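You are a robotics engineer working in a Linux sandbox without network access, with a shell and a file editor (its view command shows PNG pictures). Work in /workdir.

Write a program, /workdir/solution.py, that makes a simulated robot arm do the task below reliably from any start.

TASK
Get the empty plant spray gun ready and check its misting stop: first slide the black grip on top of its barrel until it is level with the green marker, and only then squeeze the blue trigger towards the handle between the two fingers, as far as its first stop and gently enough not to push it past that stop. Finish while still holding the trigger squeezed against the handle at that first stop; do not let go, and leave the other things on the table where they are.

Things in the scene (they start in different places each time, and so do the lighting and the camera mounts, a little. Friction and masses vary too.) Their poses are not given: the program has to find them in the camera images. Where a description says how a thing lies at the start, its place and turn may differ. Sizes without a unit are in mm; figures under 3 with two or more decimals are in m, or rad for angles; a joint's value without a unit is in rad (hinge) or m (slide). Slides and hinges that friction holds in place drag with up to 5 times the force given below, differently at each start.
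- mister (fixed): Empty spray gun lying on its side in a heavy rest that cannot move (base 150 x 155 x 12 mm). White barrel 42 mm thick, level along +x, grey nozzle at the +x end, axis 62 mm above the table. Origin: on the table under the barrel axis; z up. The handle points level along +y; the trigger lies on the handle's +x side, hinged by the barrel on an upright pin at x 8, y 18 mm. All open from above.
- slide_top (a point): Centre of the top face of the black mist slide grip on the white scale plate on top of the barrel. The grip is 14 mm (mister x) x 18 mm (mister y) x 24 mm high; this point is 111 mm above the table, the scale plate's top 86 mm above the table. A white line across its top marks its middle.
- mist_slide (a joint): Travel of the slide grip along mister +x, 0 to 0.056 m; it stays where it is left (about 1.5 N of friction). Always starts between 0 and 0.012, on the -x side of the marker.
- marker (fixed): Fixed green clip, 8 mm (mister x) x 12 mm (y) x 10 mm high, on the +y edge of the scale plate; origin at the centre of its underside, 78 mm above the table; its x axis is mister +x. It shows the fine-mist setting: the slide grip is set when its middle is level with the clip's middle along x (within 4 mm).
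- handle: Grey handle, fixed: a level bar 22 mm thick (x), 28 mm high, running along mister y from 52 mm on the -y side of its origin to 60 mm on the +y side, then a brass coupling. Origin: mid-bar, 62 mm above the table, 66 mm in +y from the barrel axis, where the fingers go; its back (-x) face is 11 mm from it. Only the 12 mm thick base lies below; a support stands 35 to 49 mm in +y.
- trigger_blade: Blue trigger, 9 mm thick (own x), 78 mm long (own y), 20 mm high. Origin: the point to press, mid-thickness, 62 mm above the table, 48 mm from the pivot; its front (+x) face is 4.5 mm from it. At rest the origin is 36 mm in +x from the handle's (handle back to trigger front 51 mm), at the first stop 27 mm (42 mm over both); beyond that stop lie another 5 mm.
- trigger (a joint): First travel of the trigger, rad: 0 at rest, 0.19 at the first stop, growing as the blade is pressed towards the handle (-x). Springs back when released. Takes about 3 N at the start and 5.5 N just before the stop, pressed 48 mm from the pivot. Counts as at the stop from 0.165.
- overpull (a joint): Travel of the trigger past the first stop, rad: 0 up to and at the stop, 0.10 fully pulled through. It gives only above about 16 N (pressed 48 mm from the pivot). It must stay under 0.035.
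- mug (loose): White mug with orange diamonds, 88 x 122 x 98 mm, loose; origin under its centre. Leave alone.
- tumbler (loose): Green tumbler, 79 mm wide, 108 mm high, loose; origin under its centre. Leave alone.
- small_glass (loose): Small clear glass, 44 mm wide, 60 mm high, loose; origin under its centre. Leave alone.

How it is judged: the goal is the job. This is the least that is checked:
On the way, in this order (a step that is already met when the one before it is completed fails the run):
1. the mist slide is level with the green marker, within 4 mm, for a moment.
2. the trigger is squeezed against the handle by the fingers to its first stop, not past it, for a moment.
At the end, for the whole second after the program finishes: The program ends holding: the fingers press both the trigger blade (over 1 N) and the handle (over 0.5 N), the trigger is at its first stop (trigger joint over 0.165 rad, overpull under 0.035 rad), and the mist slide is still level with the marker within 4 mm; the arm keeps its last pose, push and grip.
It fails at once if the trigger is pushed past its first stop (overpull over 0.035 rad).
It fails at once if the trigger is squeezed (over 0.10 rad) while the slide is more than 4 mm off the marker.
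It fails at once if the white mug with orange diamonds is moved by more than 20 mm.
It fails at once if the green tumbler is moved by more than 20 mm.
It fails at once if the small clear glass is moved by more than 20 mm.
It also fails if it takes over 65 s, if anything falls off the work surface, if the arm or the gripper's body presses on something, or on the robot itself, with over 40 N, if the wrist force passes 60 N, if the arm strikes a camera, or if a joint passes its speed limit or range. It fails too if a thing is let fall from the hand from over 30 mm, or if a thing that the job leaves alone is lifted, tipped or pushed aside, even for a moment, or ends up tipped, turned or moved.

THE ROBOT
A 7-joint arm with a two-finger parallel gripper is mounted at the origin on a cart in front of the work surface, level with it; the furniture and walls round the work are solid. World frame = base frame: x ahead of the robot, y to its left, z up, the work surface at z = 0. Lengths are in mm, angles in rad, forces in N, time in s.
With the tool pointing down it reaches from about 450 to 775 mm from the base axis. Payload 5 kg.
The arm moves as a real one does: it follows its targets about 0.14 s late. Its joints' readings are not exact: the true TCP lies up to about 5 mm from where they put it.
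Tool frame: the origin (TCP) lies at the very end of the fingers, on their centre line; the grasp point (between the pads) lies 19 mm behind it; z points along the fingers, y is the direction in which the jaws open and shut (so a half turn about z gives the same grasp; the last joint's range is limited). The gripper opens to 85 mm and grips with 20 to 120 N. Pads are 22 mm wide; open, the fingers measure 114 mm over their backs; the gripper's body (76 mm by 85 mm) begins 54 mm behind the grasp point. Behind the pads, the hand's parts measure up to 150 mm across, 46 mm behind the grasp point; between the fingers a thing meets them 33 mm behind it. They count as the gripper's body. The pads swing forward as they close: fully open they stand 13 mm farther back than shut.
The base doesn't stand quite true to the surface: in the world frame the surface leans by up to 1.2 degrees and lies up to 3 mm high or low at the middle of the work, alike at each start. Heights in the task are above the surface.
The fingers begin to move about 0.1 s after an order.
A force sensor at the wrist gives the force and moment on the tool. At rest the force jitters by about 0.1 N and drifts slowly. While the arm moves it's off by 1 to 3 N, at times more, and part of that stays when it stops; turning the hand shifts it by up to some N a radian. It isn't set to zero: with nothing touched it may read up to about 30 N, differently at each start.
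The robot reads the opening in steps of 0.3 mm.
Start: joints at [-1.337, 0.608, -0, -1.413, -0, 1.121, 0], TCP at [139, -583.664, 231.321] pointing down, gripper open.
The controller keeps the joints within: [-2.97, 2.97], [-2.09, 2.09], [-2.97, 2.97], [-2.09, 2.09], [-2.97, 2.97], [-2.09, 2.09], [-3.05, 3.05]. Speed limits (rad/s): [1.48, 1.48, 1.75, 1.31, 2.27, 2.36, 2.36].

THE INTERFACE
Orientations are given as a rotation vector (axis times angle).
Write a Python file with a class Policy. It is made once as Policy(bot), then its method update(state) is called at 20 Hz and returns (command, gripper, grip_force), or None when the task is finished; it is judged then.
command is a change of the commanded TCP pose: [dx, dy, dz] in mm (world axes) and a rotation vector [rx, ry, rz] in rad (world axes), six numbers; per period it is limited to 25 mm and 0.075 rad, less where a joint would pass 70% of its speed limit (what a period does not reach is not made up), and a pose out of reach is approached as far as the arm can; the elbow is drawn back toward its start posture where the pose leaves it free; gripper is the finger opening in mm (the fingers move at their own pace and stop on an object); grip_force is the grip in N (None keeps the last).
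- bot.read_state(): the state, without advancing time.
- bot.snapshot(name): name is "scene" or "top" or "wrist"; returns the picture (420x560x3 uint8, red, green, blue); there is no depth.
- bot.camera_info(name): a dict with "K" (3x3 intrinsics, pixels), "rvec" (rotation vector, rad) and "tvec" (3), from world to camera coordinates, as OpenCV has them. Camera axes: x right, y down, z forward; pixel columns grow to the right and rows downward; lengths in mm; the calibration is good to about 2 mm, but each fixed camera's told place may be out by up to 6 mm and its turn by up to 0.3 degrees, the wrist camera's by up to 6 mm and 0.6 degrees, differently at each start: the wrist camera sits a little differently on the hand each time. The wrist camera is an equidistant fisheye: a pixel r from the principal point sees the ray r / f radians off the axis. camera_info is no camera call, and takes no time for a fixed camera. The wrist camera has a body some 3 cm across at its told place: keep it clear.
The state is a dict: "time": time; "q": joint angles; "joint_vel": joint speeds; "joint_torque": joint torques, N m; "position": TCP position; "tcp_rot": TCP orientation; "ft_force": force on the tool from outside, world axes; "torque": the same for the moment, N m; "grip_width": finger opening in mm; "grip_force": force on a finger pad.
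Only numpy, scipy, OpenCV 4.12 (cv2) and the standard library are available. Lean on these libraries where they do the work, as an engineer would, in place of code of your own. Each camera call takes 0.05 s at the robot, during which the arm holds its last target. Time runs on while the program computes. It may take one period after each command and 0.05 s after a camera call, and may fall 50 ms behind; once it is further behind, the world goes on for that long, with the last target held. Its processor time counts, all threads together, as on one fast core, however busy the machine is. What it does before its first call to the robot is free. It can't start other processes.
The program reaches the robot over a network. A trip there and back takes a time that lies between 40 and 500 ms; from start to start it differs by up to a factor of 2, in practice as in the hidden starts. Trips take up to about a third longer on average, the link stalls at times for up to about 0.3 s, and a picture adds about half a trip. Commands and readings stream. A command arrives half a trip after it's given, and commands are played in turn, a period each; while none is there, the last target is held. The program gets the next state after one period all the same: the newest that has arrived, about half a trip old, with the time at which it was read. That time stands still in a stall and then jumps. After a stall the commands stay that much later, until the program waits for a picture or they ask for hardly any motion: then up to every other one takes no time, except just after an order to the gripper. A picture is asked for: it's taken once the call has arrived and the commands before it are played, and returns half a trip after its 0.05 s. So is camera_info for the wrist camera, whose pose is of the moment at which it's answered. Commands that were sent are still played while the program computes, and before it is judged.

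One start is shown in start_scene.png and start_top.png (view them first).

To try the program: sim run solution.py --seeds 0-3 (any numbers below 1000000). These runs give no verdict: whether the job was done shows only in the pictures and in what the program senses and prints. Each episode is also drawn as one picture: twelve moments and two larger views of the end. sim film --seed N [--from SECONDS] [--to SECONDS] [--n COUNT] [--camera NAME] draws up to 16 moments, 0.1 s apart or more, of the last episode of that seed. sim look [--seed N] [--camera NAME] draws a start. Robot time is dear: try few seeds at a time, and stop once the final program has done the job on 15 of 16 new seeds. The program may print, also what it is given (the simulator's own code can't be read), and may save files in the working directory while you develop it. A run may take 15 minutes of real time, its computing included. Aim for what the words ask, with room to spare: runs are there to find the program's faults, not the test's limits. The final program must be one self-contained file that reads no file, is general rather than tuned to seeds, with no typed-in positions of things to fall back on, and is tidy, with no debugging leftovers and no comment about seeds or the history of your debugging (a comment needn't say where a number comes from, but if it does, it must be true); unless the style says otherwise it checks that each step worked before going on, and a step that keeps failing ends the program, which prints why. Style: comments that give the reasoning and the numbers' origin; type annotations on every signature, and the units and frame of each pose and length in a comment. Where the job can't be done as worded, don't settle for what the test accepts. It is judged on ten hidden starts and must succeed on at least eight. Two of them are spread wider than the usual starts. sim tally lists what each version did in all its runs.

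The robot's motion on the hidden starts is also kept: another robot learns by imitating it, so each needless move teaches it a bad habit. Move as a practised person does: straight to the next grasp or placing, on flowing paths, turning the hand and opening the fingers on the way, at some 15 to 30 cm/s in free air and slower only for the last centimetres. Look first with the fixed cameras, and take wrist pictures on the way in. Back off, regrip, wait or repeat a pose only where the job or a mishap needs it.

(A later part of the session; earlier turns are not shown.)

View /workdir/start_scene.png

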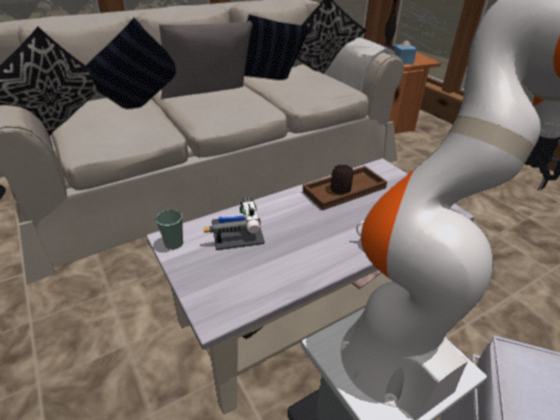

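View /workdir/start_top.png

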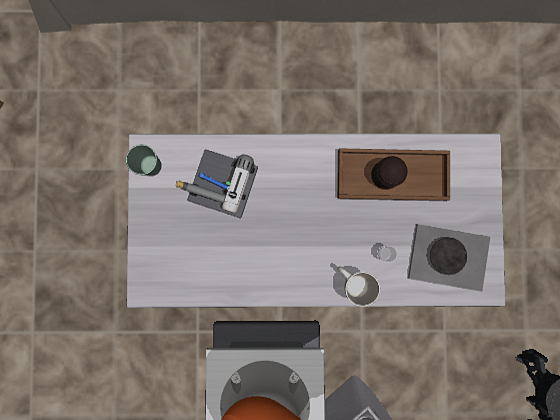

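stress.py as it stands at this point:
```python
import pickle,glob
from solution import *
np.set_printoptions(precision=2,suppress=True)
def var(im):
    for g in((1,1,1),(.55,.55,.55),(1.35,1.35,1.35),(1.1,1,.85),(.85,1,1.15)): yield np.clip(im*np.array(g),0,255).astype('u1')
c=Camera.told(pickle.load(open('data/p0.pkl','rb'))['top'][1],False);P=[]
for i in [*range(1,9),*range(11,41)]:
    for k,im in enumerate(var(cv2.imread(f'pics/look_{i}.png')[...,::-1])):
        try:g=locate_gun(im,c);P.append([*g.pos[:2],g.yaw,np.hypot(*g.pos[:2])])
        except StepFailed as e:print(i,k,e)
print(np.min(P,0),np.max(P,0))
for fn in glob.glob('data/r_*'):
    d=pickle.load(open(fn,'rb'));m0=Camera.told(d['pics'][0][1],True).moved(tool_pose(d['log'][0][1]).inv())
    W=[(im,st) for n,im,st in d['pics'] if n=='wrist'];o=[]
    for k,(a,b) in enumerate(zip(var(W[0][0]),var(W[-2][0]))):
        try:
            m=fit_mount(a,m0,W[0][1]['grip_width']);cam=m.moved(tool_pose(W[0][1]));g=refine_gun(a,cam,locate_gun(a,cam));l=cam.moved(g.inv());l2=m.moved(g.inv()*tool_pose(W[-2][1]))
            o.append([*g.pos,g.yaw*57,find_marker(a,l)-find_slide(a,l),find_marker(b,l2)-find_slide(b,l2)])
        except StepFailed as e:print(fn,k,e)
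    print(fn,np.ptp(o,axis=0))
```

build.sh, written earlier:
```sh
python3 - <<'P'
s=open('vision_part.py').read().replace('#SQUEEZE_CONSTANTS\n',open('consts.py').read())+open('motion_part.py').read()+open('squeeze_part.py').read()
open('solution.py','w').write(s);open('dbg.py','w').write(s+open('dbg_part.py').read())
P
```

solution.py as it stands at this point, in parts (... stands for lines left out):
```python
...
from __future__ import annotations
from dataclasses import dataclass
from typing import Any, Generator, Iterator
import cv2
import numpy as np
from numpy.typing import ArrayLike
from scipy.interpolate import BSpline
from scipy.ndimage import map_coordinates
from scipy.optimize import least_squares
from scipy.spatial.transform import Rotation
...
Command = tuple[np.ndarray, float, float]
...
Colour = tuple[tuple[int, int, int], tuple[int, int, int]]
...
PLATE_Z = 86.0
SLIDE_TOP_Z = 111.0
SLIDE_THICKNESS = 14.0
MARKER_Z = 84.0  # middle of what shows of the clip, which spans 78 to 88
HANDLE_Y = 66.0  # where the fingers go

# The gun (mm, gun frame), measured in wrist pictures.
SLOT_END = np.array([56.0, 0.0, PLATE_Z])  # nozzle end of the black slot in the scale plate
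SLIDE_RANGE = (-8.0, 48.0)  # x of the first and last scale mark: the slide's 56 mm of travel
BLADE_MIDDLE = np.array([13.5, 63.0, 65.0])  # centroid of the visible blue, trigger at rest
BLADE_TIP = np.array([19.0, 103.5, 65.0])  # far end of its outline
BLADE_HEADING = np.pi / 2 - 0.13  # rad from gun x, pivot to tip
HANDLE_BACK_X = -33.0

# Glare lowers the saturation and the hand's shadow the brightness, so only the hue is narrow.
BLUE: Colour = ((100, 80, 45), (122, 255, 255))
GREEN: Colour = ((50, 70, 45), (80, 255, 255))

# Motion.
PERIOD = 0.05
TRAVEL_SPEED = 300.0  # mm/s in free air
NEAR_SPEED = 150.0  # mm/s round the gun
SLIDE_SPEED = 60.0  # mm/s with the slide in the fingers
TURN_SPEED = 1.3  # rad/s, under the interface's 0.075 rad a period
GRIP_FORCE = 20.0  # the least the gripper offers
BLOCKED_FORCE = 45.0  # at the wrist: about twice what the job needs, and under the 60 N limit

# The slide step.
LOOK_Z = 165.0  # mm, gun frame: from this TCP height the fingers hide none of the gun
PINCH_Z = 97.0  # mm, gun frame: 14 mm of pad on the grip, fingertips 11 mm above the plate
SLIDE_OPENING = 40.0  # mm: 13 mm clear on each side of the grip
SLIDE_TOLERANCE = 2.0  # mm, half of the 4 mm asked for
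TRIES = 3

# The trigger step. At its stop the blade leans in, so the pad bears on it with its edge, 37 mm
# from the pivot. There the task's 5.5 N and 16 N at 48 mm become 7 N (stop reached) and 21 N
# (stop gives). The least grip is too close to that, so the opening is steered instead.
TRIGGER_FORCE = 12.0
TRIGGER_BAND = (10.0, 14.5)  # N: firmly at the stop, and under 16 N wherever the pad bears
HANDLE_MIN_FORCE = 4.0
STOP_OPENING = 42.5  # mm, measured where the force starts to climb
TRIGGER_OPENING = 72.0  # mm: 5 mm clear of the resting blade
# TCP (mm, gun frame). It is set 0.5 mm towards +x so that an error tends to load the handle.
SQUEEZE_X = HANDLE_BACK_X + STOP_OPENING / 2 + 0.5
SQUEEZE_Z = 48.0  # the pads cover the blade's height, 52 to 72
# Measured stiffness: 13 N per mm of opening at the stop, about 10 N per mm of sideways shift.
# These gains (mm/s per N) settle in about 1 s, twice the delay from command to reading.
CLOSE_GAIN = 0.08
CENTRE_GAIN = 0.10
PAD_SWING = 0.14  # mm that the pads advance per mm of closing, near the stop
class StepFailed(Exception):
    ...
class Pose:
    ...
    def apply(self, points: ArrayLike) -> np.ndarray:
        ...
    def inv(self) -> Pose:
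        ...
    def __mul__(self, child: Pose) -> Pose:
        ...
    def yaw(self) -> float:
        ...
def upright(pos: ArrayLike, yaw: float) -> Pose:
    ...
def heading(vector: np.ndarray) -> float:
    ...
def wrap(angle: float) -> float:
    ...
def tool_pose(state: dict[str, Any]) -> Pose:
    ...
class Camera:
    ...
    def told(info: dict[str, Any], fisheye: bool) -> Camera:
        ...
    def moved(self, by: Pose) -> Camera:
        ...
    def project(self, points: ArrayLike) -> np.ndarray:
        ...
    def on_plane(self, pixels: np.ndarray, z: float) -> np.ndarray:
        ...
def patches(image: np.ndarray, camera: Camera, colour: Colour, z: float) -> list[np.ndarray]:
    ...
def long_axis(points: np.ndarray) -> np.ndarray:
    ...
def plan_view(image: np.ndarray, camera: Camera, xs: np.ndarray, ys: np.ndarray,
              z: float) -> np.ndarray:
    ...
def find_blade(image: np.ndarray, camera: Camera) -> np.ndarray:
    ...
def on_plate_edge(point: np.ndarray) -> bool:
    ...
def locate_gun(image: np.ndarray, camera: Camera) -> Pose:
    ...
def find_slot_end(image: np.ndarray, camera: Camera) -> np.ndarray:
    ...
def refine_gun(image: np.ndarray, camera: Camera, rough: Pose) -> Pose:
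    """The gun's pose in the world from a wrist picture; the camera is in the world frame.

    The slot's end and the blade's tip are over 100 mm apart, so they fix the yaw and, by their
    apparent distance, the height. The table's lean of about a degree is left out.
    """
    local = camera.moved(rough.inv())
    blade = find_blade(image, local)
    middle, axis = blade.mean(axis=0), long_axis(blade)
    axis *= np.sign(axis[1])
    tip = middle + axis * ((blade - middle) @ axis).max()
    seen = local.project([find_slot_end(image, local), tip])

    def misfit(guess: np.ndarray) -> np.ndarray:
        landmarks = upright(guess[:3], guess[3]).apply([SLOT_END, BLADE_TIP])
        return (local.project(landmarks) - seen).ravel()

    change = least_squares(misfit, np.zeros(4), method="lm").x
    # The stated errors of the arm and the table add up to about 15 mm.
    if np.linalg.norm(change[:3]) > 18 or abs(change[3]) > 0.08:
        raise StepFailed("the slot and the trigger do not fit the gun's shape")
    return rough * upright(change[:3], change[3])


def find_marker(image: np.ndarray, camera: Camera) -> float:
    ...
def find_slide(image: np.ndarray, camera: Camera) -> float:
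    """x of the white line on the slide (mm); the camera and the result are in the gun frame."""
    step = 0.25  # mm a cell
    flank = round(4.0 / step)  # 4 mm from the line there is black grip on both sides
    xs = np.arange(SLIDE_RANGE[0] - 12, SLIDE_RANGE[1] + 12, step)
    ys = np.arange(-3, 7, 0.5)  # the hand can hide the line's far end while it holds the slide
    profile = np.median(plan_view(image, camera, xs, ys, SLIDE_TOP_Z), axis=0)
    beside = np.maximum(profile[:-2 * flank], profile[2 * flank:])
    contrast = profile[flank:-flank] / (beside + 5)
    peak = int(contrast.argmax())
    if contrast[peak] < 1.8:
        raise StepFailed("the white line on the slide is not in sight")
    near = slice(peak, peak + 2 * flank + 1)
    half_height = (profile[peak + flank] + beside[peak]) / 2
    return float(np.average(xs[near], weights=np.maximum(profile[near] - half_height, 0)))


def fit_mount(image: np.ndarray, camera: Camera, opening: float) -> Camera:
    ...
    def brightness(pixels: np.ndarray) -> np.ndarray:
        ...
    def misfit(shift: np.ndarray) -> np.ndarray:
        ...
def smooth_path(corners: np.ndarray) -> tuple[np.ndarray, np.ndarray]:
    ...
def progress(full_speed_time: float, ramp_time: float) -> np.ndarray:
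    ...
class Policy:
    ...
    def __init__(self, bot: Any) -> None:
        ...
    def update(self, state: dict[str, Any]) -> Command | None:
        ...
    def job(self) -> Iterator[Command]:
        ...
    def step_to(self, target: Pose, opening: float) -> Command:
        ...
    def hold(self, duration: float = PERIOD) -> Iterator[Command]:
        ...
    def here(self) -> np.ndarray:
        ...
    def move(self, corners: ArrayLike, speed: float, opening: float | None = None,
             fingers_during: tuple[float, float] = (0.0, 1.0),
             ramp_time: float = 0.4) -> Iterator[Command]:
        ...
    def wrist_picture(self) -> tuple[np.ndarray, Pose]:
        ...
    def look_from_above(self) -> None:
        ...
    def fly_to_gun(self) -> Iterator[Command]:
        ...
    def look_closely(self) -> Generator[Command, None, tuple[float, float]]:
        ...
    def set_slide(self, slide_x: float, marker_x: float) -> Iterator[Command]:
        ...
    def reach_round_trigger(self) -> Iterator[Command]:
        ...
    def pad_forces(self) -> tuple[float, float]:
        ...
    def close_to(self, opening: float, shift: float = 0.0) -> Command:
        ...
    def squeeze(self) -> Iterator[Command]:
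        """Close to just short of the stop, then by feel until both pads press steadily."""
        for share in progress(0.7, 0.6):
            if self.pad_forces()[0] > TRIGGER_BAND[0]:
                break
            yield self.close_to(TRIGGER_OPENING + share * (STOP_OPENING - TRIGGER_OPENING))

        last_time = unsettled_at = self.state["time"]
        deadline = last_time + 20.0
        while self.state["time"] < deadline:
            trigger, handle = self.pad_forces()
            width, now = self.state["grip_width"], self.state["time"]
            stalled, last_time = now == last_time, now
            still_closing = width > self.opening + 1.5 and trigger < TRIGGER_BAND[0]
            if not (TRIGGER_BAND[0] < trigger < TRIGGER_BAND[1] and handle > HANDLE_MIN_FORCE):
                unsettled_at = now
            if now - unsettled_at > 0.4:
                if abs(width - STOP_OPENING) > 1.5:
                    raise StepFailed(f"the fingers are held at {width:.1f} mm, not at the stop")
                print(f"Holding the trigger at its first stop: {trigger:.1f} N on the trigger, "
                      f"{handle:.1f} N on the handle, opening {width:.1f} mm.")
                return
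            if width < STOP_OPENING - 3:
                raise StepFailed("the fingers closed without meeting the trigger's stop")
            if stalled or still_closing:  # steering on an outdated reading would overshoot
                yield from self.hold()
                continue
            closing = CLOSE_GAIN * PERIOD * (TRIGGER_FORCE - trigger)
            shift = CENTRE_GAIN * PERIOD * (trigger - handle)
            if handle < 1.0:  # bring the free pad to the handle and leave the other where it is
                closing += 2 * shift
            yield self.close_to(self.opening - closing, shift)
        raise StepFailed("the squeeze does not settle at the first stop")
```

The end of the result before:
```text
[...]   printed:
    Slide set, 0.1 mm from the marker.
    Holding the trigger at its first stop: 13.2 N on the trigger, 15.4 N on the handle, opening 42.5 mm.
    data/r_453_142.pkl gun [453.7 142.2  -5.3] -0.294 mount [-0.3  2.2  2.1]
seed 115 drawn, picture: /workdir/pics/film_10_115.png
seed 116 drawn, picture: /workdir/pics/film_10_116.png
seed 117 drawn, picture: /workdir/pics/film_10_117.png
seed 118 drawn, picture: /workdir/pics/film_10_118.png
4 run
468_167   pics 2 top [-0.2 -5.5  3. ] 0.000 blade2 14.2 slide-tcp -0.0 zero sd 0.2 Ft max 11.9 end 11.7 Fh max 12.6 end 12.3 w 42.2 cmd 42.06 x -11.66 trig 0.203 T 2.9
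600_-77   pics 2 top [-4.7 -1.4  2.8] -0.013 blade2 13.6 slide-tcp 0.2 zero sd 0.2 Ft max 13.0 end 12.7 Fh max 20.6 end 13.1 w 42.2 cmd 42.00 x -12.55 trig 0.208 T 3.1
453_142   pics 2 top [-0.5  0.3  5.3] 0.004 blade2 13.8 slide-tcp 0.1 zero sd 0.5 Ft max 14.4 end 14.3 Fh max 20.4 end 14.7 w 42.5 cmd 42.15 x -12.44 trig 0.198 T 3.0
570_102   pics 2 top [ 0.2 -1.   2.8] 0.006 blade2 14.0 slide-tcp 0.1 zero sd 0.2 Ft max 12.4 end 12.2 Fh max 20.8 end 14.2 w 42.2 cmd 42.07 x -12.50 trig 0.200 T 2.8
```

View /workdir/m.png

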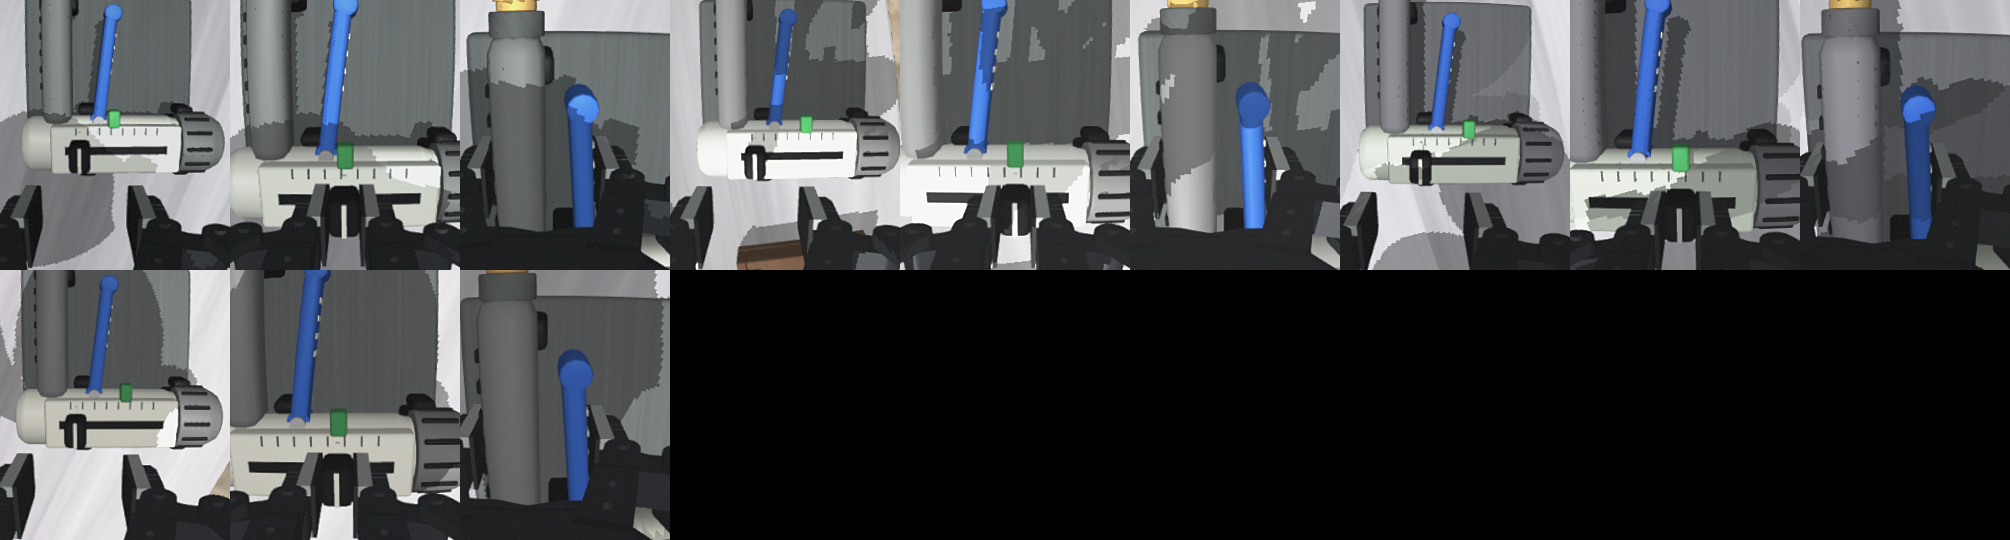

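```bash
cd /workdir; python3 - <<'E'
def sub(f,*pairs):
    s=open(f).read()
    for a,b in pairs:
        assert a in s,a
        s=s.replace(a,b)
    open(f,'w').write(s)
sub('vision_part.py',("np.arange(-3, 7, 0.5)","np.arange(1, 8, 0.5)"),("HANDLE_BACK_X = -33.0","HANDLE_BACK_X = -33.3  # refined by touch"),
 ("PERIOD = 0.05\n","PERIOD = 0.05  # s\n"),("# the least the gripper offers","# N, the least the gripper offers"),("# at the wrist: about","# N at the wrist: about"),
 ("    # The stated errors of the arm and the table add up to about 15 mm.","    # The arm's and the table's stated height errors add up to under 15 mm; allow 3 for the fit."))
sub('consts.py',("set 0.5 mm towards","set 0.3 mm towards"),("/ 2 + 0.5","/ 2 + 0.3"),("TRIGGER_FORCE = 12.0","TRIGGER_FORCE = 12.0  # N"),("HANDLE_MIN_FORCE = 4.0","HANDLE_MIN_FORCE = 4.0  # N: the 0.5 N asked for, plus room for the wrist sensor's error"))
sub('squeeze_part.py',("            closing = CLOSE_GAIN * PERIOD * (TRIGGER_FORCE - trigger)\n","""            # Centring will pass part of any surplus on the handle over to the trigger.
            expected = trigger + 0.3 * max(handle - trigger, 0.0)
            closing = CLOSE_GAIN * PERIOD * (TRIGGER_FORCE - expected)
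"""))
E
sh build.sh; cp old/* data/; python3 stress.py; mv data/r_* old/; awk 'length>100' solution.py; sed -n '1,85p;300,600p' solution.py
```

```bash
cd /workdir; sim film --seed 118 --from 4.5 --to 10.5 --n 16 --camera wrist
```

```text
[434.67 -90.43  -0.49 451.43] [619.05 249.35   0.51 624.53]
data/r_570_102.pkl [0.3  0.12 1.17 0.16 0.35 0.05]
data/r_468_167.pkl [0.32 0.16 0.61 0.06 0.14 0.06]
data/r_556_-4.pkl [0.05 0.03 0.13 0.1  0.06 0.04]
data/r_456_63.pkl [0.36 0.31 0.58 0.25 0.3  0.09]
data/r_430_124.pkl [0.27 0.1  0.43 0.15 0.09 0.04]
data/r_453_142.pkl [0.48 0.55 1.43 0.18 0.12 0.05]
data/r_600_-77.pkl [0.5  0.17 0.8  0.29 0.09 0.06]
"""Set the spray gun's mist slide to the marker, then hold its trigger at the first stop.

The top camera finds the gun roughly. One wrist picture on the way in locates the gun, slide
and marker relative to the finger pads. The slide is pinched, moved and checked in a second
picture. The trigger is then squeezed by feel.

Lengths are in mm, angles in rad, forces in N and times in s. Frames:
  world  the robot's base frame;
  gun    the task's mister frame: x along the barrel, y along the handle, z up from the table;
  tool   origin at the TCP, z along the fingers, y across the jaws, camera on the +x side.
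"""
from __future__ import annotations

from dataclasses import dataclass
from typing import Any, Generator, Iterator

import cv2
import numpy as np
from numpy.typing import ArrayLike
from scipy.interpolate import BSpline
from scipy.ndimage import map_coordinates
from scipy.optimize import least_squares
from scipy.spatial.transform import Rotation

# TCP step (mm and rad, world axes), finger opening (mm), grip force (N).
Command = tuple[np.ndarray, float, float]
# Lower and upper OpenCV HSV bounds.
Colour = tuple[tuple[int, int, int], tuple[int, int, int]]

# The gun (mm, gun frame), from the task's description.
PLATE_Z = 86.0
SLIDE_TOP_Z = 111.0
SLIDE_THICKNESS = 14.0
MARKER_Z = 84.0  # middle of what shows of the clip, which spans 78 to 88
HANDLE_Y = 66.0  # where the fingers go

# The gun (mm, gun frame), measured in wrist pictures.
SLOT_END = np.array([56.0, 0.0, PLATE_Z])  # nozzle end of the black slot in the scale plate
SLIDE_RANGE = (-8.0, 48.0)  # x of the first and last scale mark: the slide's 56 mm of travel
BLADE_MIDDLE = np.array([13.5, 63.0, 65.0])  # centroid of the visible blue, trigger at rest
BLADE_TIP = np.array([19.0, 103.5, 65.0])  # far end of its outline
BLADE_HEADING = np.pi / 2 - 0.13  # rad from gun x, pivot to tip
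HANDLE_BACK_X = -33.3  # refined by touch

# Glare lowers the saturation and the hand's shadow the brightness, so only the hue is narrow.
BLUE: Colour = ((100, 80, 45), (122, 255, 255))
GREEN: Colour = ((50, 70, 45), (80, 255, 255))

# Motion.
PERIOD = 0.05  # s
TRAVEL_SPEED = 300.0  # mm/s in free air
NEAR_SPEED = 150.0  # mm/s round the gun
SLIDE_SPEED = 60.0  # mm/s with the slide in the fingers
TURN_SPEED = 1.3  # rad/s, under the interface's 0.075 rad a period
GRIP_FORCE = 20.0  # N, the least the gripper offers
BLOCKED_FORCE = 45.0  # N at the wrist: about twice what the job needs, and under the 60 N limit

# The slide step.
LOOK_Z = 165.0  # mm, gun frame: from this TCP height the fingers hide none of the gun
PINCH_Z = 97.0  # mm, gun frame: 14 mm of pad on the grip, fingertips 11 mm above the plate
SLIDE_OPENING = 40.0  # mm: 13 mm clear on each side of the grip
SLIDE_TOLERANCE = 2.0  # mm, half of the 4 mm asked for
TRIES = 3

# The trigger step. At its stop the blade leans in, so the pad bears on it with its edge, 37 mm
# from the pivot. There the task's 5.5 N and 16 N at 48 mm become 7 N (stop reached) and 21 N
# (stop gives). The least grip is too close to that, so the opening is steered instead.
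TRIGGER_FORCE = 12.0  # N
TRIGGER_BAND = (10.0, 14.5)  # N: firmly at the stop, and under 16 N wherever the pad bears
HANDLE_MIN_FORCE = 4.0  # N: the 0.5 N asked for, plus room for the wrist sensor's error
STOP_OPENING = 42.5  # mm, measured where the force starts to climb
TRIGGER_OPENING = 72.0  # mm: 5 mm clear of the resting blade
# TCP (mm, gun frame). It is set 0.3 mm towards +x so that an error tends to load the handle.
SQUEEZE_X = HANDLE_BACK_X + STOP_OPENING / 2 + 0.3
SQUEEZE_Z = 48.0  # the pads cover the blade's height, 52 to 72
# Measured stiffness: 13 N per mm of opening at the stop, about 10 N per mm of sideways shift.
# These gains (mm/s per N) settle in about 1 s, twice the delay from command to reading.
CLOSE_GAIN = 0.08
CENTRE_GAIN = 0.10
PAD_SWING = 0.14  # mm that the pads advance per mm of closing, near the stop


class StepFailed(Exception):
    """A step did not work; the message says why."""

        y = side * opening / 2
        for start, end, normal in (([10, y, tip_z], [-10, y, tip_z], [-side, 0]),
                                   ([-11, y, tip_z - 2], [-11, y, tip_z - 25], [-side, 0]),
                                   ([11, y + side, tip_z], [11, y + 5 * side, tip_z], [0, -1])):
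            edges.extend(np.linspace(start, end, 8))
            outward.extend([normal] * 8)  # in the picture: (column, row)
    outline, normals = np.array(edges), np.array(outward, float)
    grey = cv2.GaussianBlur(cv2.cvtColor(image, cv2.COLOR_RGB2GRAY).astype(np.float32), (0, 0), 0.7)

    def brightness(pixels: np.ndarray) -> np.ndarray:
        return map_coordinates(grey, [pixels[..., 1], pixels[..., 0]], order=1)

    # Coarse: the shift, on a 1.25 mm grid, that puts dark inside and light outside the outline.
    shifts = np.mgrid[-7.5:7.6:1.25, -7.5:7.6:1.25, -7.5:7.6:2.5].reshape(3, -1).T
    pixels = camera.project(outline - shifts[:, None])
    ratio = (brightness(pixels + 2 * normals) + 10) / (brightness(pixels - 2 * normals) + 10)
    best = int(np.minimum(ratio, 2.0).mean(axis=1).argmax())
    # Fine: fit to the steepest rise in brightness within 4 pixels of each outline point.
    offsets = np.arange(-4, 4.01, 0.1)
    across = pixels[best] + offsets[:, None, None] * normals
    rise = brightness(across + normals) - brightness(across - normals)
    seen = pixels[best] + offsets[rise.argmax(axis=0), None] * normals

    def misfit(shift: np.ndarray) -> np.ndarray:
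        return ((camera.project(outline - shift) - seen) * normals).sum(axis=1)

    fit = least_squares(misfit, shifts[best], loss="soft_l1", f_scale=0.5, xtol=1e-3)
    if np.median(np.abs(fit.fun)) > 1.0:
        raise StepFailed("the finger pads cannot be made out in the wrist picture")
    return camera.moved(Pose(Rotation.identity(), fit.x))


# ---------------------------------------------------------------------------------- motion


def smooth_path(corners: np.ndarray) -> tuple[np.ndarray, np.ndarray]:
    """Points (mm) along a curve that rounds off the inner corners, and their arc lengths (mm)."""
    degree = min(2, len(corners) - 1)
    knots = np.pad(np.linspace(0, 1, len(corners) - degree + 1), degree, mode="edge")
    points = BSpline(knots, corners, degree)(np.linspace(0, 1, 200))
    return points, np.r_[0, np.linalg.norm(np.diff(points, axis=0), axis=1).cumsum()]


def progress(full_speed_time: float, ramp_time: float) -> np.ndarray:
    """Share of a move that is done after each period, easing in and out over ramp_time."""
    cruise = np.ones(max(1, int(np.ceil(full_speed_time / PERIOD))))
    speed = np.convolve(cruise, np.hanning(round(ramp_time / PERIOD) + 2)[1:-1])
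    return speed.cumsum() / speed.sum()


class Policy:
    """Runs the job as a generator that yields one command a period."""

    def __init__(self, bot: Any) -> None:
        self.bot = bot
        told = Camera.told(bot.camera_info("wrist"), fisheye=True)
        self.state: dict[str, Any] = bot.read_state()
        self.target = tool_pose(self.state)  # commanded tool pose, world
        self.opening = 85.0  # commanded finger opening, mm
        self.wrist = told.moved(self.target.inv())  # wrist camera, tool frame
        self.gun: Pose  # gun frame in the world, once it has been seen
        self.free_force = self.state["ft_force"]  # wrist force (world) with nothing touched
        self.zeros: list[float] = []  # wrist force readings along gun x that stand for no load
        self.commands = self.job()

    def update(self, state: dict[str, Any]) -> Command | None:
        """The next command, or None when the job is finished or has failed."""
        self.state = state
        try:
            if np.linalg.norm(state["ft_force"] - self.free_force) > BLOCKED_FORCE:
                raise StepFailed("the hand has run into something")
            return next(self.commands, None)
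        except StepFailed as failure:
            print(f"Stopped: {failure}.")
            return None

    def job(self) -> Iterator[Command]:
        """The steps in order; the trigger is not touched until the slide is seen to be set."""
        self.look_from_above()
        yield from self.fly_to_gun()
        slide_x, marker_x = yield from self.look_closely()
        yield from self.set_slide(slide_x, marker_x)
        yield from self.reach_round_trigger()
        yield from self.squeeze()

    def step_to(self, target: Pose, opening: float) -> Command:
        """The command that takes the tool to target (world) and the fingers to opening (mm)."""
        step = np.r_[target.pos - self.target.pos, (target.rot * self.target.rot.inv()).as_rotvec()]
        self.target, self.opening = target, float(opening)
        return step, self.opening, GRIP_FORCE

    def hold(self, duration: float = PERIOD) -> Iterator[Command]:
        """Keep the present targets."""
        for _ in range(round(duration / PERIOD)):
            yield self.step_to(self.target, self.opening)

    def here(self) -> np.ndarray:
        """The commanded TCP position (mm, gun frame)."""
        return self.gun.inv().apply(self.target.pos)

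    def move(self, corners: ArrayLike, speed: float, opening: float | None = None,
             fingers_during: tuple[float, float] = (0.0, 1.0),
             ramp_time: float = 0.4) -> Iterator[Command]:
        """One flowing move at speed (mm/s), past the corners (mm, gun frame) to the last one.

        On the way the hand turns to its working attitude: pointing down, jaws along the barrel,
        camera on the handle's side. The fingers go to opening (mm) during the given shares of
        the move's time.
        """
        start, start_opening = self.target, self.opening
        openings = (start_opening, start_opening if opening is None else opening)
        points, lengths = smooth_path(np.vstack([start.pos, self.gun.apply(corners)]))
        # Turn the shorter way as the last joint sees it, that is, apart from the base's swing.
        swing = wrap(heading(points[-1]) - heading(start.pos))
        turn = swing + wrap(self.gun.yaw + np.pi / 2 - start.yaw - swing)
        shares = progress(max(lengths[-1] / speed, abs(turn) / TURN_SPEED), ramp_time)
        for count, share in enumerate(shares, 1):
            pos = np.array([np.interp(share * lengths[-1], lengths, axis) for axis in points.T])
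            yield self.step_to(Pose(Rotation.from_euler("z", share * turn) * start.rot, pos),
                               np.interp(count / len(shares), fingers_during, openings))

    def wrist_picture(self) -> tuple[np.ndarray, Pose]:
        """A wrist picture and the tool's pose (world) when it was taken."""
        image = self.bot.snapshot("wrist")
        self.state = self.bot.read_state()
        return image, tool_pose(self.state)

    def look_from_above(self) -> None:
        """Find the gun with the top camera, to about a centimetre."""
        camera = Camera.told(self.bot.camera_info("top"), fisheye=False)
        for tries_left in reversed(range(TRIES)):
            try:
                self.gun = locate_gun(self.bot.snapshot("top"), camera)
                return
            except StepFailed:
                if not tries_left:
                    raise

    def fly_to_gun(self) -> Iterator[Command]:
        """Swing over to above the slide, sinking only towards the end."""
        start, goal = self.target.pos, self.gun.apply([0.0, 0.0, LOOK_Z])  # mm, world
        # Bow the path outwards: a straight line would pass inside the arm's 450 mm inner reach.
        bow = (start + goal) / 2
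        bow[:2] *= max(1.0, 560.0 / np.linalg.norm(bow[:2]))
        bow[2] = start[2]
        yield from self.move(self.gun.inv().apply([bow, goal]), TRAVEL_SPEED, SLIDE_OPENING,
                             (0.3, 0.8), ramp_time=0.7)

    def look_closely(self) -> Generator[Command, None, tuple[float, float]]:
        """Refine the gun's pose; returns x of the slide and of the marker (mm, gun frame)."""
        for tries_left in reversed(range(TRIES)):
            yield from self.hold(0.15)  # the arm follows 0.14 s late
            image, tool = self.wrist_picture()
            try:
                mount = fit_mount(image, self.wrist, self.state["grip_width"])
                camera = mount.moved(tool)
                self.gun = refine_gun(image, camera, locate_gun(image, camera))
                camera = camera.moved(self.gun.inv())
                places = find_slide(image, camera), find_marker(image, camera)
                self.wrist = mount
                self.free_force = self.state["ft_force"]  # turning the hand has shifted it
                return places
            except StepFailed:
                if not tries_left:
                    raise
            # A step aside changes both the shadows and what lies behind the pads.
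            yield from self.move([self.here() + [15.0, -10.0, 10.0]], NEAR_SPEED)

    def set_slide(self, slide_x: float, marker_x: float) -> Iterator[Command]:
        """Pinch the slide at slide_x and bring it level with marker_x (mm, gun frame)."""
        # The jaws close along the slide's travel, so the grip centres itself under the TCP.
        yield from self.move([[slide_x, 0.0, SLIDE_TOP_Z + 25], [slide_x, 0.0, PINCH_Z]],
                             NEAR_SPEED, SLIDE_THICKNESS + 12, (0.6, 1.0), ramp_time=0.5)
        for opening in np.linspace(self.opening, SLIDE_THICKNESS - 4, 6)[1:]:
            yield self.step_to(self.target, opening)
        to_go = marker_x - slide_x + 0.5  # the arm gives about 0.5 mm under the slide's drag
        for _ in range(TRIES):
            yield from self.move([self.here() + [to_go, 0.0, 0.0]], SLIDE_SPEED, ramp_time=0.3)
            yield from self.hold(0.15)
            image, tool = self.wrist_picture()
            if abs(self.state["grip_width"] - SLIDE_THICKNESS) > 3:
                raise StepFailed("the slide is not between the fingers")
            camera = self.wrist.moved(self.gun.inv() * tool)
            to_go = find_marker(image, camera) - find_slide(image, camera)
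            if abs(to_go) < SLIDE_TOLERANCE:
                print(f"Slide set, {abs(to_go):.1f} mm from the marker.")
                return
        raise StepFailed(f"the slide stays {abs(to_go):.1f} mm from the marker")

    def reach_round_trigger(self) -> Iterator[Command]:
        """Let go of the slide and lower the open fingers round the handle and the trigger."""
        yield self.step_to(self.target, SLIDE_THICKNESS + 12)
        # The open jaws leave the slide sideways, over the marker, and sink beyond the barrel.
        x = self.here()[0]
        corners = [[x, 35.0, PINCH_Z + 15], [SQUEEZE_X, HANDLE_Y, PINCH_Z + 10],
                   [SQUEEZE_X, HANDLE_Y, 65.0], [SQUEEZE_X, HANDLE_Y, SQUEEZE_Z]]
        yield from self.move(corners, NEAR_SPEED, TRIGGER_OPENING, (0.0, 0.35), ramp_time=0.5)

    def pad_forces(self) -> tuple[float, float]:
        """The pads' forces on the trigger and on the handle.

        The grip reading is their mean and the wrist force along the barrel their difference.
        """
        mean = self.state["grip_force"]
        along = self.gun.rot.inv().apply(self.state["ft_force"])[0]
        # While the jaws are wide the handle's pad is free, which gives the wrist sensor's zero.
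        if self.state["grip_width"] > STOP_OPENING + 7 or not self.zeros:
            self.zeros.append(along - 2 * mean)
        difference = along - np.median(self.zeros[-7:])
        return mean + difference / 2, mean - difference / 2

    def close_to(self, opening: float, shift: float = 0.0) -> Command:
        """The command for an opening (mm) and a shift of the hand along gun x (mm)."""
        # Over the last 8 mm the hand rises as the pads swing forward, so they do not drag.
        near = STOP_OPENING + 8
        rise = PAD_SWING * (min(self.opening, near) - min(opening, near))
        pos = self.gun.apply(self.here() + [shift, 0.0, rise])
        return self.step_to(Pose(self.target.rot, pos), opening)

    def squeeze(self) -> Iterator[Command]:
        """Close to just short of the stop, then by feel until both pads press steadily."""
        for share in progress(0.7, 0.6):
            if self.pad_forces()[0] > TRIGGER_BAND[0]:
                break
            yield self.close_to(TRIGGER_OPENING + share * (STOP_OPENING - TRIGGER_OPENING))

        last_time = unsettled_at = self.state["time"]
        deadline = last_time + 20.0
        while self.state["time"] < deadline:
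            trigger, handle = self.pad_forces()
            width, now = self.state["grip_width"], self.state["time"]
            stalled, last_time = now == last_time, now
            still_closing = width > self.opening + 1.5 and trigger < TRIGGER_BAND[0]
            if not (TRIGGER_BAND[0] < trigger < TRIGGER_BAND[1] and handle > HANDLE_MIN_FORCE):
                unsettled_at = now
            if now - unsettled_at > 0.4:
                if abs(width - STOP_OPENING) > 1.5:
                    raise StepFailed(f"the fingers are held at {width:.1f} mm, not at the stop")
                print(f"Holding the trigger at its first stop: {trigger:.1f} N on the trigger, "
                      f"{handle:.1f} N on the handle, opening {width:.1f} mm.")
                return
            if width < STOP_OPENING - 3:
                raise StepFailed("the fingers closed without meeting the trigger's stop")
            if stalled or still_closing:  # steering on an outdated reading would overshoot
                yield from self.hold()
                continue
            # Centring will pass part of any surplus on the handle over to the trigger.
            expected = trigger + 0.3 * max(handle - trigger, 0.0)
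            closing = CLOSE_GAIN * PERIOD * (TRIGGER_FORCE - expected)
            shift = CENTRE_GAIN * PERIOD * (trigger - handle)
            if handle < 1.0:  # bring the free pad to the handle and leave the other where it is
                closing += 2 * shift
            yield self.close_to(self.opening - closing, shift)
        raise StepFailed("the squeeze does not settle at the first stop")
```

```text
picture: /workdir/pics/part_0_118.png
```

View /workdir/pics/part_0_118.png

```bash
cd /workdir; python3 - <<'E'
import pickle,glob
from solution import *
for fn in glob.glob('old/r_*'):
    d=pickle.load(open(fn,'rb'));g=upright(*d['gun'])
    S=[st for n,st,_,_ in d['log'] if n=='reach_round_trigger' and st['grip_width']>17]
    F=np.array([s['ft_force'] for s in S]);p=g.inv().apply(S[0]['position'])
    print(fn,'y at release %.1f'%p[1],'pad',max(s['grip_force'] for s in S),'dF %.1f'%np.linalg.norm(F-np.median(F,0),axis=1).max())
E
```

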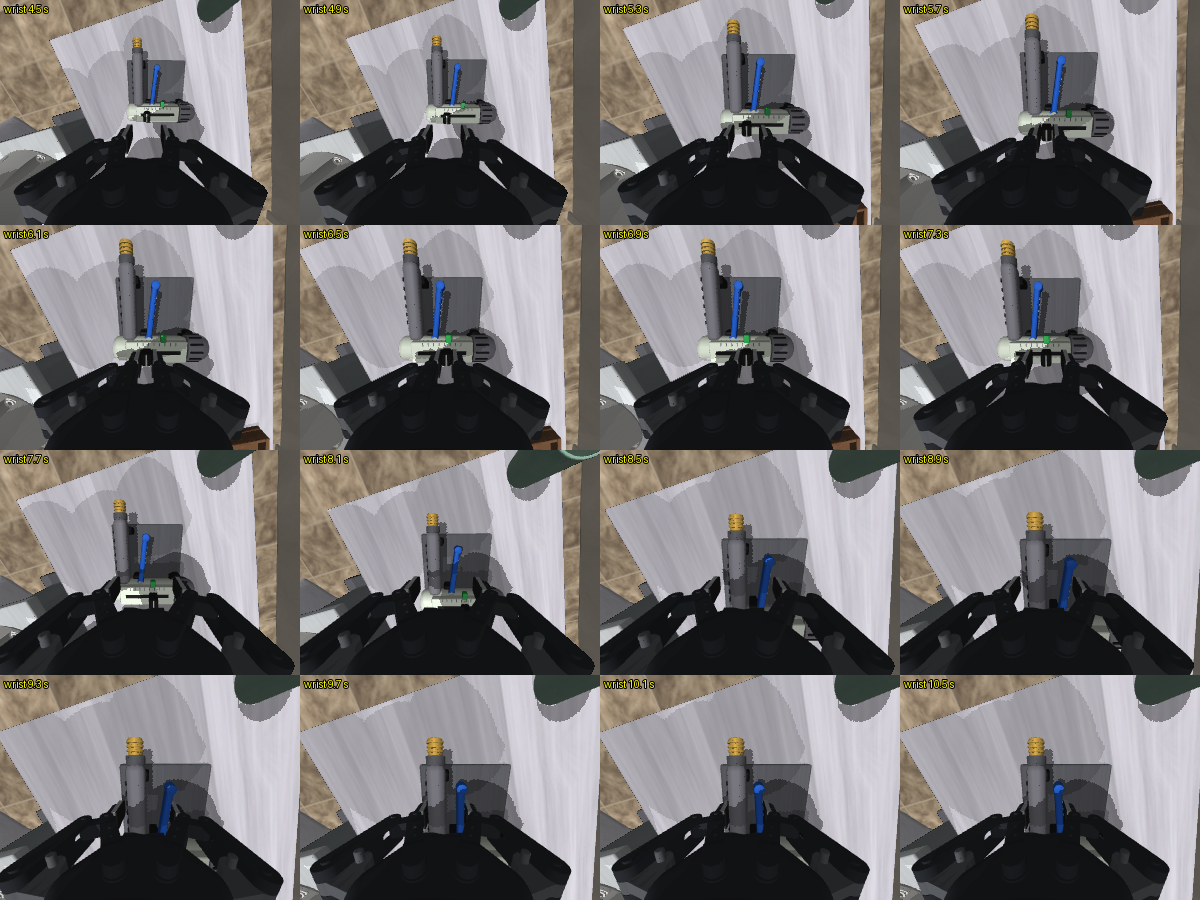

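```text
old/r_570_102.pkl y at release 0.2 pad 0.0 dF 2.5
old/r_468_167.pkl y at release 0.1 pad 0.0 dF 2.6
old/r_556_-4.pkl y at release 0.1 pad 0.0 dF 2.4
old/r_456_63.pkl y at release 0.0 pad 0.0 dF 3.2
old/r_430_124.pkl y at release 0.1 pad 0.0 dF 2.2
old/r_453_142.pkl y at release 0.2 pad 0.0 dF 3.1
old/r_600_-77.pkl y at release 0.1 pad 0.0 dF 2.6
```

```bash
cd /workdir; python3 - <<'E'
def sub(f,*pairs):
    s=open(f).read()
    for a,b in pairs:
        assert a in s,a
        s=s.replace(a,b)
    open(f,'w').write(s)
sub('motion_part.py',("line would pass","line could pass"))
sub('squeeze_part.py',("        deadline = last_time + 20.0\n","        deadline = last_time + 20.0\n        peak = 0.0\n"),
("            width, now =","            peak = max(peak, trigger)\n            width, now ="),
("""N on the trigger, "
                      f"{handle:.1f} N on the handle""","""N on the trigger "
                      f"(at most {peak:.1f}), {handle:.1f} N on the handle"""),
("        for share in progress(0.7, 0.6):\n","        # A long ease-out, so that the blade is not thrown against its stop.\n        for share in progress(full_speed_time=0.7, ramp_time=0.6):\n"))
E
sh build.sh; awk 'length>100' solution.py; sim run solution.py --seeds 5000-5007
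```

```text
                      f"(at most {peak:.1f}), {handle:.1f} N on the handle, opening {width:.1f} mm.")
seed 5000: ran (12.67 s)
  peaks (forces smoothed over 0.04 s; joint_speed as a share of its limit): {'wrist_N': 7.88, 'joint_speed': 0.38}
  printed:
    Slide set, 0.0 mm from the marker.
    Holding the trigger at its first stop: 11.2 N on the trigger (at most 11.2), 12.0 N on the handle, opening 42.5 mm.
seed 5001: ran (13.45 s)
  peaks (forces smoothed over 0.04 s; joint_speed as a share of its limit): {'wrist_N': 11.32, 'joint_speed': 0.35}
  printed:
    Slide set, 0.3 mm from the marker.
    Holding the trigger at its first stop: 11.3 N on the trigger (at most 11.3), 12.0 N on the handle, opening 42.5 mm.
seed 5002: ran (12.24 s)
  peaks (forces smoothed over 0.04 s; joint_speed as a share of its limit): {'wrist_N': 8.67, 'joint_speed': 0.38}
  printed:
    Slide set, 0.0 mm from the marker.
    Holding the trigger at its first stop: 11.1 N on the trigger (at most 11.1), 11.7 N on the handle, opening 42.2 mm.
seed 5003: ran (12.35 s)
  peaks (forces smoothed over 0.04 s; joint_speed as a share of its limit): {'wrist_N': 14.3, 'joint_speed': 0.36}
  printed:
    Slide set, 0.1 mm from the marker.
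    Holding the trigger at its first stop: 10.9 N on the trigger (at most 10.9), 12.2 N on the handle, opening 42.5 mm.
seed 5004: ran (12.82 s)
  peaks (forces smoothed over 0.04 s; joint_speed as a share of its limit): {'wrist_N': 11.9, 'joint_speed': 0.38}
  printed:
    Slide set, 0.6 mm from the marker.
    Holding the trigger at its first stop: 10.9 N on the trigger (at most 10.9), 10.4 N on the handle, opening 42.2 mm.
seed 5005: ran (13.27 s)
  peaks (forces smoothed over 0.04 s; joint_speed as a share of its limit): {'wrist_N': 8.3, 'joint_speed': 0.35}
  printed:
    Slide set, 0.7 mm from the marker.
    Holding the trigger at its first stop: 11.3 N on the trigger (at most 11.3), 11.3 N on the handle, opening 42.2 mm.
seed 5006: ran (12.62 s)
  peaks (forces smoothed over 0.04 s; joint_speed as a share of its limit): {'wrist_N': 11.78, 'joint_speed': 0.34}
  printed:
    Slide set, 0.3 mm from the marker.
    Holding the trigger at its first stop: 11.1 N on the trigger (at most 11.2), 12.1 N on the handle, opening 42.5 mm.
seed 5007: ran (12.71 s)
  peaks (forces smoothed over 0.04 s; joint_speed as a share of its limit): {'wrist_N': 8.47, 'joint_speed': 0.35}
  printed:
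    Slide set, 0.8 mm from the marker.
    Holding the trigger at its first stop: 10.9 N on the trigger (at most 10.9), 10.3 N on the handle, opening 42.5 mm.
seed 5000 drawn, picture: /workdir/pics/film_18_5000.png
seed 5001 drawn, picture: /workdir/pics/film_18_5001.png
seed 5002 drawn, picture: /workdir/pics/film_18_5002.png
seed 5003 drawn, picture: /workdir/pics/film_18_5003.png
seed 5004 drawn, picture: /workdir/pics/film_18_5004.png
seed 5005 drawn, picture: /workdir/pics/film_18_5005.png
seed 5006 drawn, picture: /workdir/pics/film_18_5006.png
seed 5007 drawn, picture: /workdir/pics/film_18_5007.png
8 run
```

```bash
cd /workdir; sim run solution.py --seeds 5008-5015 | grep -v -e drawn -e printed; python3 -c "
import cv2,glob,numpy as np
t=[]
for s in range(5000,5016):
    im=cv2.imread(glob.glob(f'pics/film_*_{s}.png')[0])
    t.append(np.hstack([im[780:1040,200:400],np.vstack([im[60:190,50:270],im[510:640,950:1170]])]))
cv2.imwrite('m.png',np.vstack([np.hstack(t[i:i+4]) for i in range(0,16,4)]))"; sim tally
```

View /workdir/m.png

```text
seed 5008: ran (12.84 s)
  peaks (forces smoothed over 0.04 s; joint_speed as a share of its limit): {'wrist_N': 18.79, 'joint_speed': 0.35}
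    Slide set, 0.4 mm from the marker.
    Holding the trigger at its first stop: 11.0 N on the trigger (at most 11.0), 12.2 N on the handle, opening 42.5 mm.
seed 5009: ran (13.27 s)
  peaks (forces smoothed over 0.04 s; joint_speed as a share of its limit): {'wrist_N': 11.74, 'joint_speed': 0.37}
    Slide set, 0.3 mm from the marker.
    Holding the trigger at its first stop: 11.4 N on the trigger (at most 11.4), 12.0 N on the handle, opening 42.2 mm.
seed 5010: ran (12.39 s)
  peaks (forces smoothed over 0.04 s; joint_speed as a share of its limit): {'wrist_N': 10.74, 'joint_speed': 0.34}
    Slide set, 0.0 mm from the marker.
    Holding the trigger at its first stop: 11.4 N on the trigger (at most 11.4), 12.1 N on the handle, opening 42.5 mm.
seed 5011: ran (13.12 s)
  peaks (forces smoothed over 0.04 s; joint_speed as a share of its limit): {'wrist_N': 11.31, 'joint_speed': 0.33}
    Slide set, 0.4 mm from the marker.
    Holding the trigger at its first stop: 11.6 N on the trigger (at most 11.6), 12.0 N on the handle, opening 42.5 mm.
seed 5012: ran (13.34 s)
  peaks (forces smoothed over 0.04 s; joint_speed as a share of its limit): {'wrist_N': 12.13, 'joint_speed': 0.38}
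    Slide set, 0.0 mm from the marker.
    Holding the trigger at its first stop: 11.3 N on the trigger (at most 11.3), 11.9 N on the handle, opening 42.2 mm.
seed 5013: ran (12.76 s)
  peaks (forces smoothed over 0.04 s; joint_speed as a share of its limit): {'wrist_N': 8.19, 'joint_speed': 0.35}
    Slide set, 0.2 mm from the marker.
    Holding the trigger at its first stop: 11.2 N on the trigger (at most 11.2), 11.7 N on the handle, opening 42.2 mm.
seed 5014: ran (12.97 s)
  peaks (forces smoothed over 0.04 s; joint_speed as a share of its limit): {'wrist_N': 12.98, 'joint_speed': 0.38}
    Slide set, 0.4 mm from the marker.
    Holding the trigger at its first stop: 11.2 N on the trigger (at most 11.2), 12.0 N on the handle, opening 42.5 mm.
seed 5015: ran (12.37 s)
  peaks (forces smoothed over 0.04 s; joint_speed as a share of its limit): {'wrist_N': 13.33, 'joint_speed': 0.36}
    Slide set, 0.2 mm from the marker.
    Holding the trigger at its first stop: 11.1 N on the trigger (at most 11.1), 12.2 N on the handle, opening 42.5 mm.
8 run
version 1, probe0.py: 1 runs, on seeds 0; peak wrist force 1 N, highest fall 0 mm, largest shift of a thing to be left alone 0 mm
version 2, probe1.py: 1 runs, on seeds 1; peak wrist force 2 N, highest fall 0 mm, largest shift of a thing to be left alone 0 mm
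version 3, dbg.py: 1 runs, on seeds 1; peak wrist force 35 N, highest fall 0 mm, largest shift of a thing to be left alone 0 mm
version 4, dbg.py: 3 runs, on seeds 2-4; peak wrist force 20 N, highest fall 0 mm, largest shift of a thing to be left alone 0 mm
version 5, dbg.py: 4 runs, on seeds 115-118; peak wrist force 21 N, highest fall 0 mm, largest shift of a thing to be left alone 0 mm
version 6, solution.py as it stands: 16 runs, on seeds 5000-5015; peak wrist force 19 N, highest fall 0 mm, largest shift of a thing to be left alone 0 mm
```

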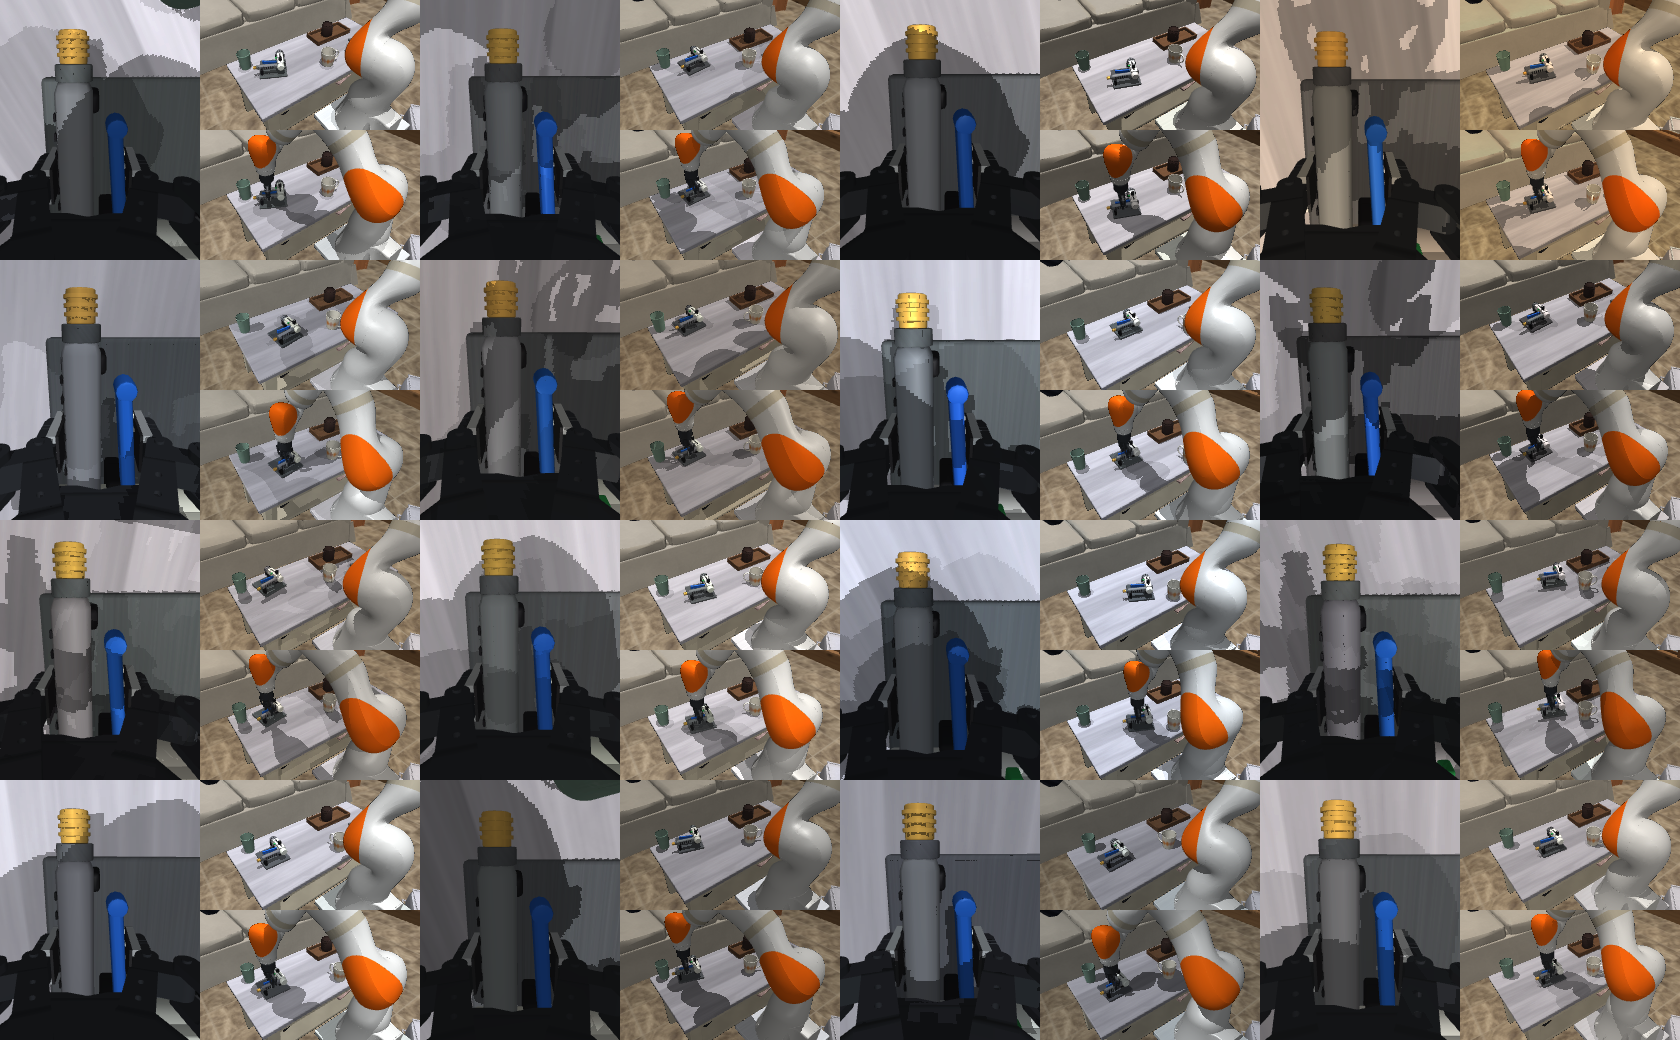

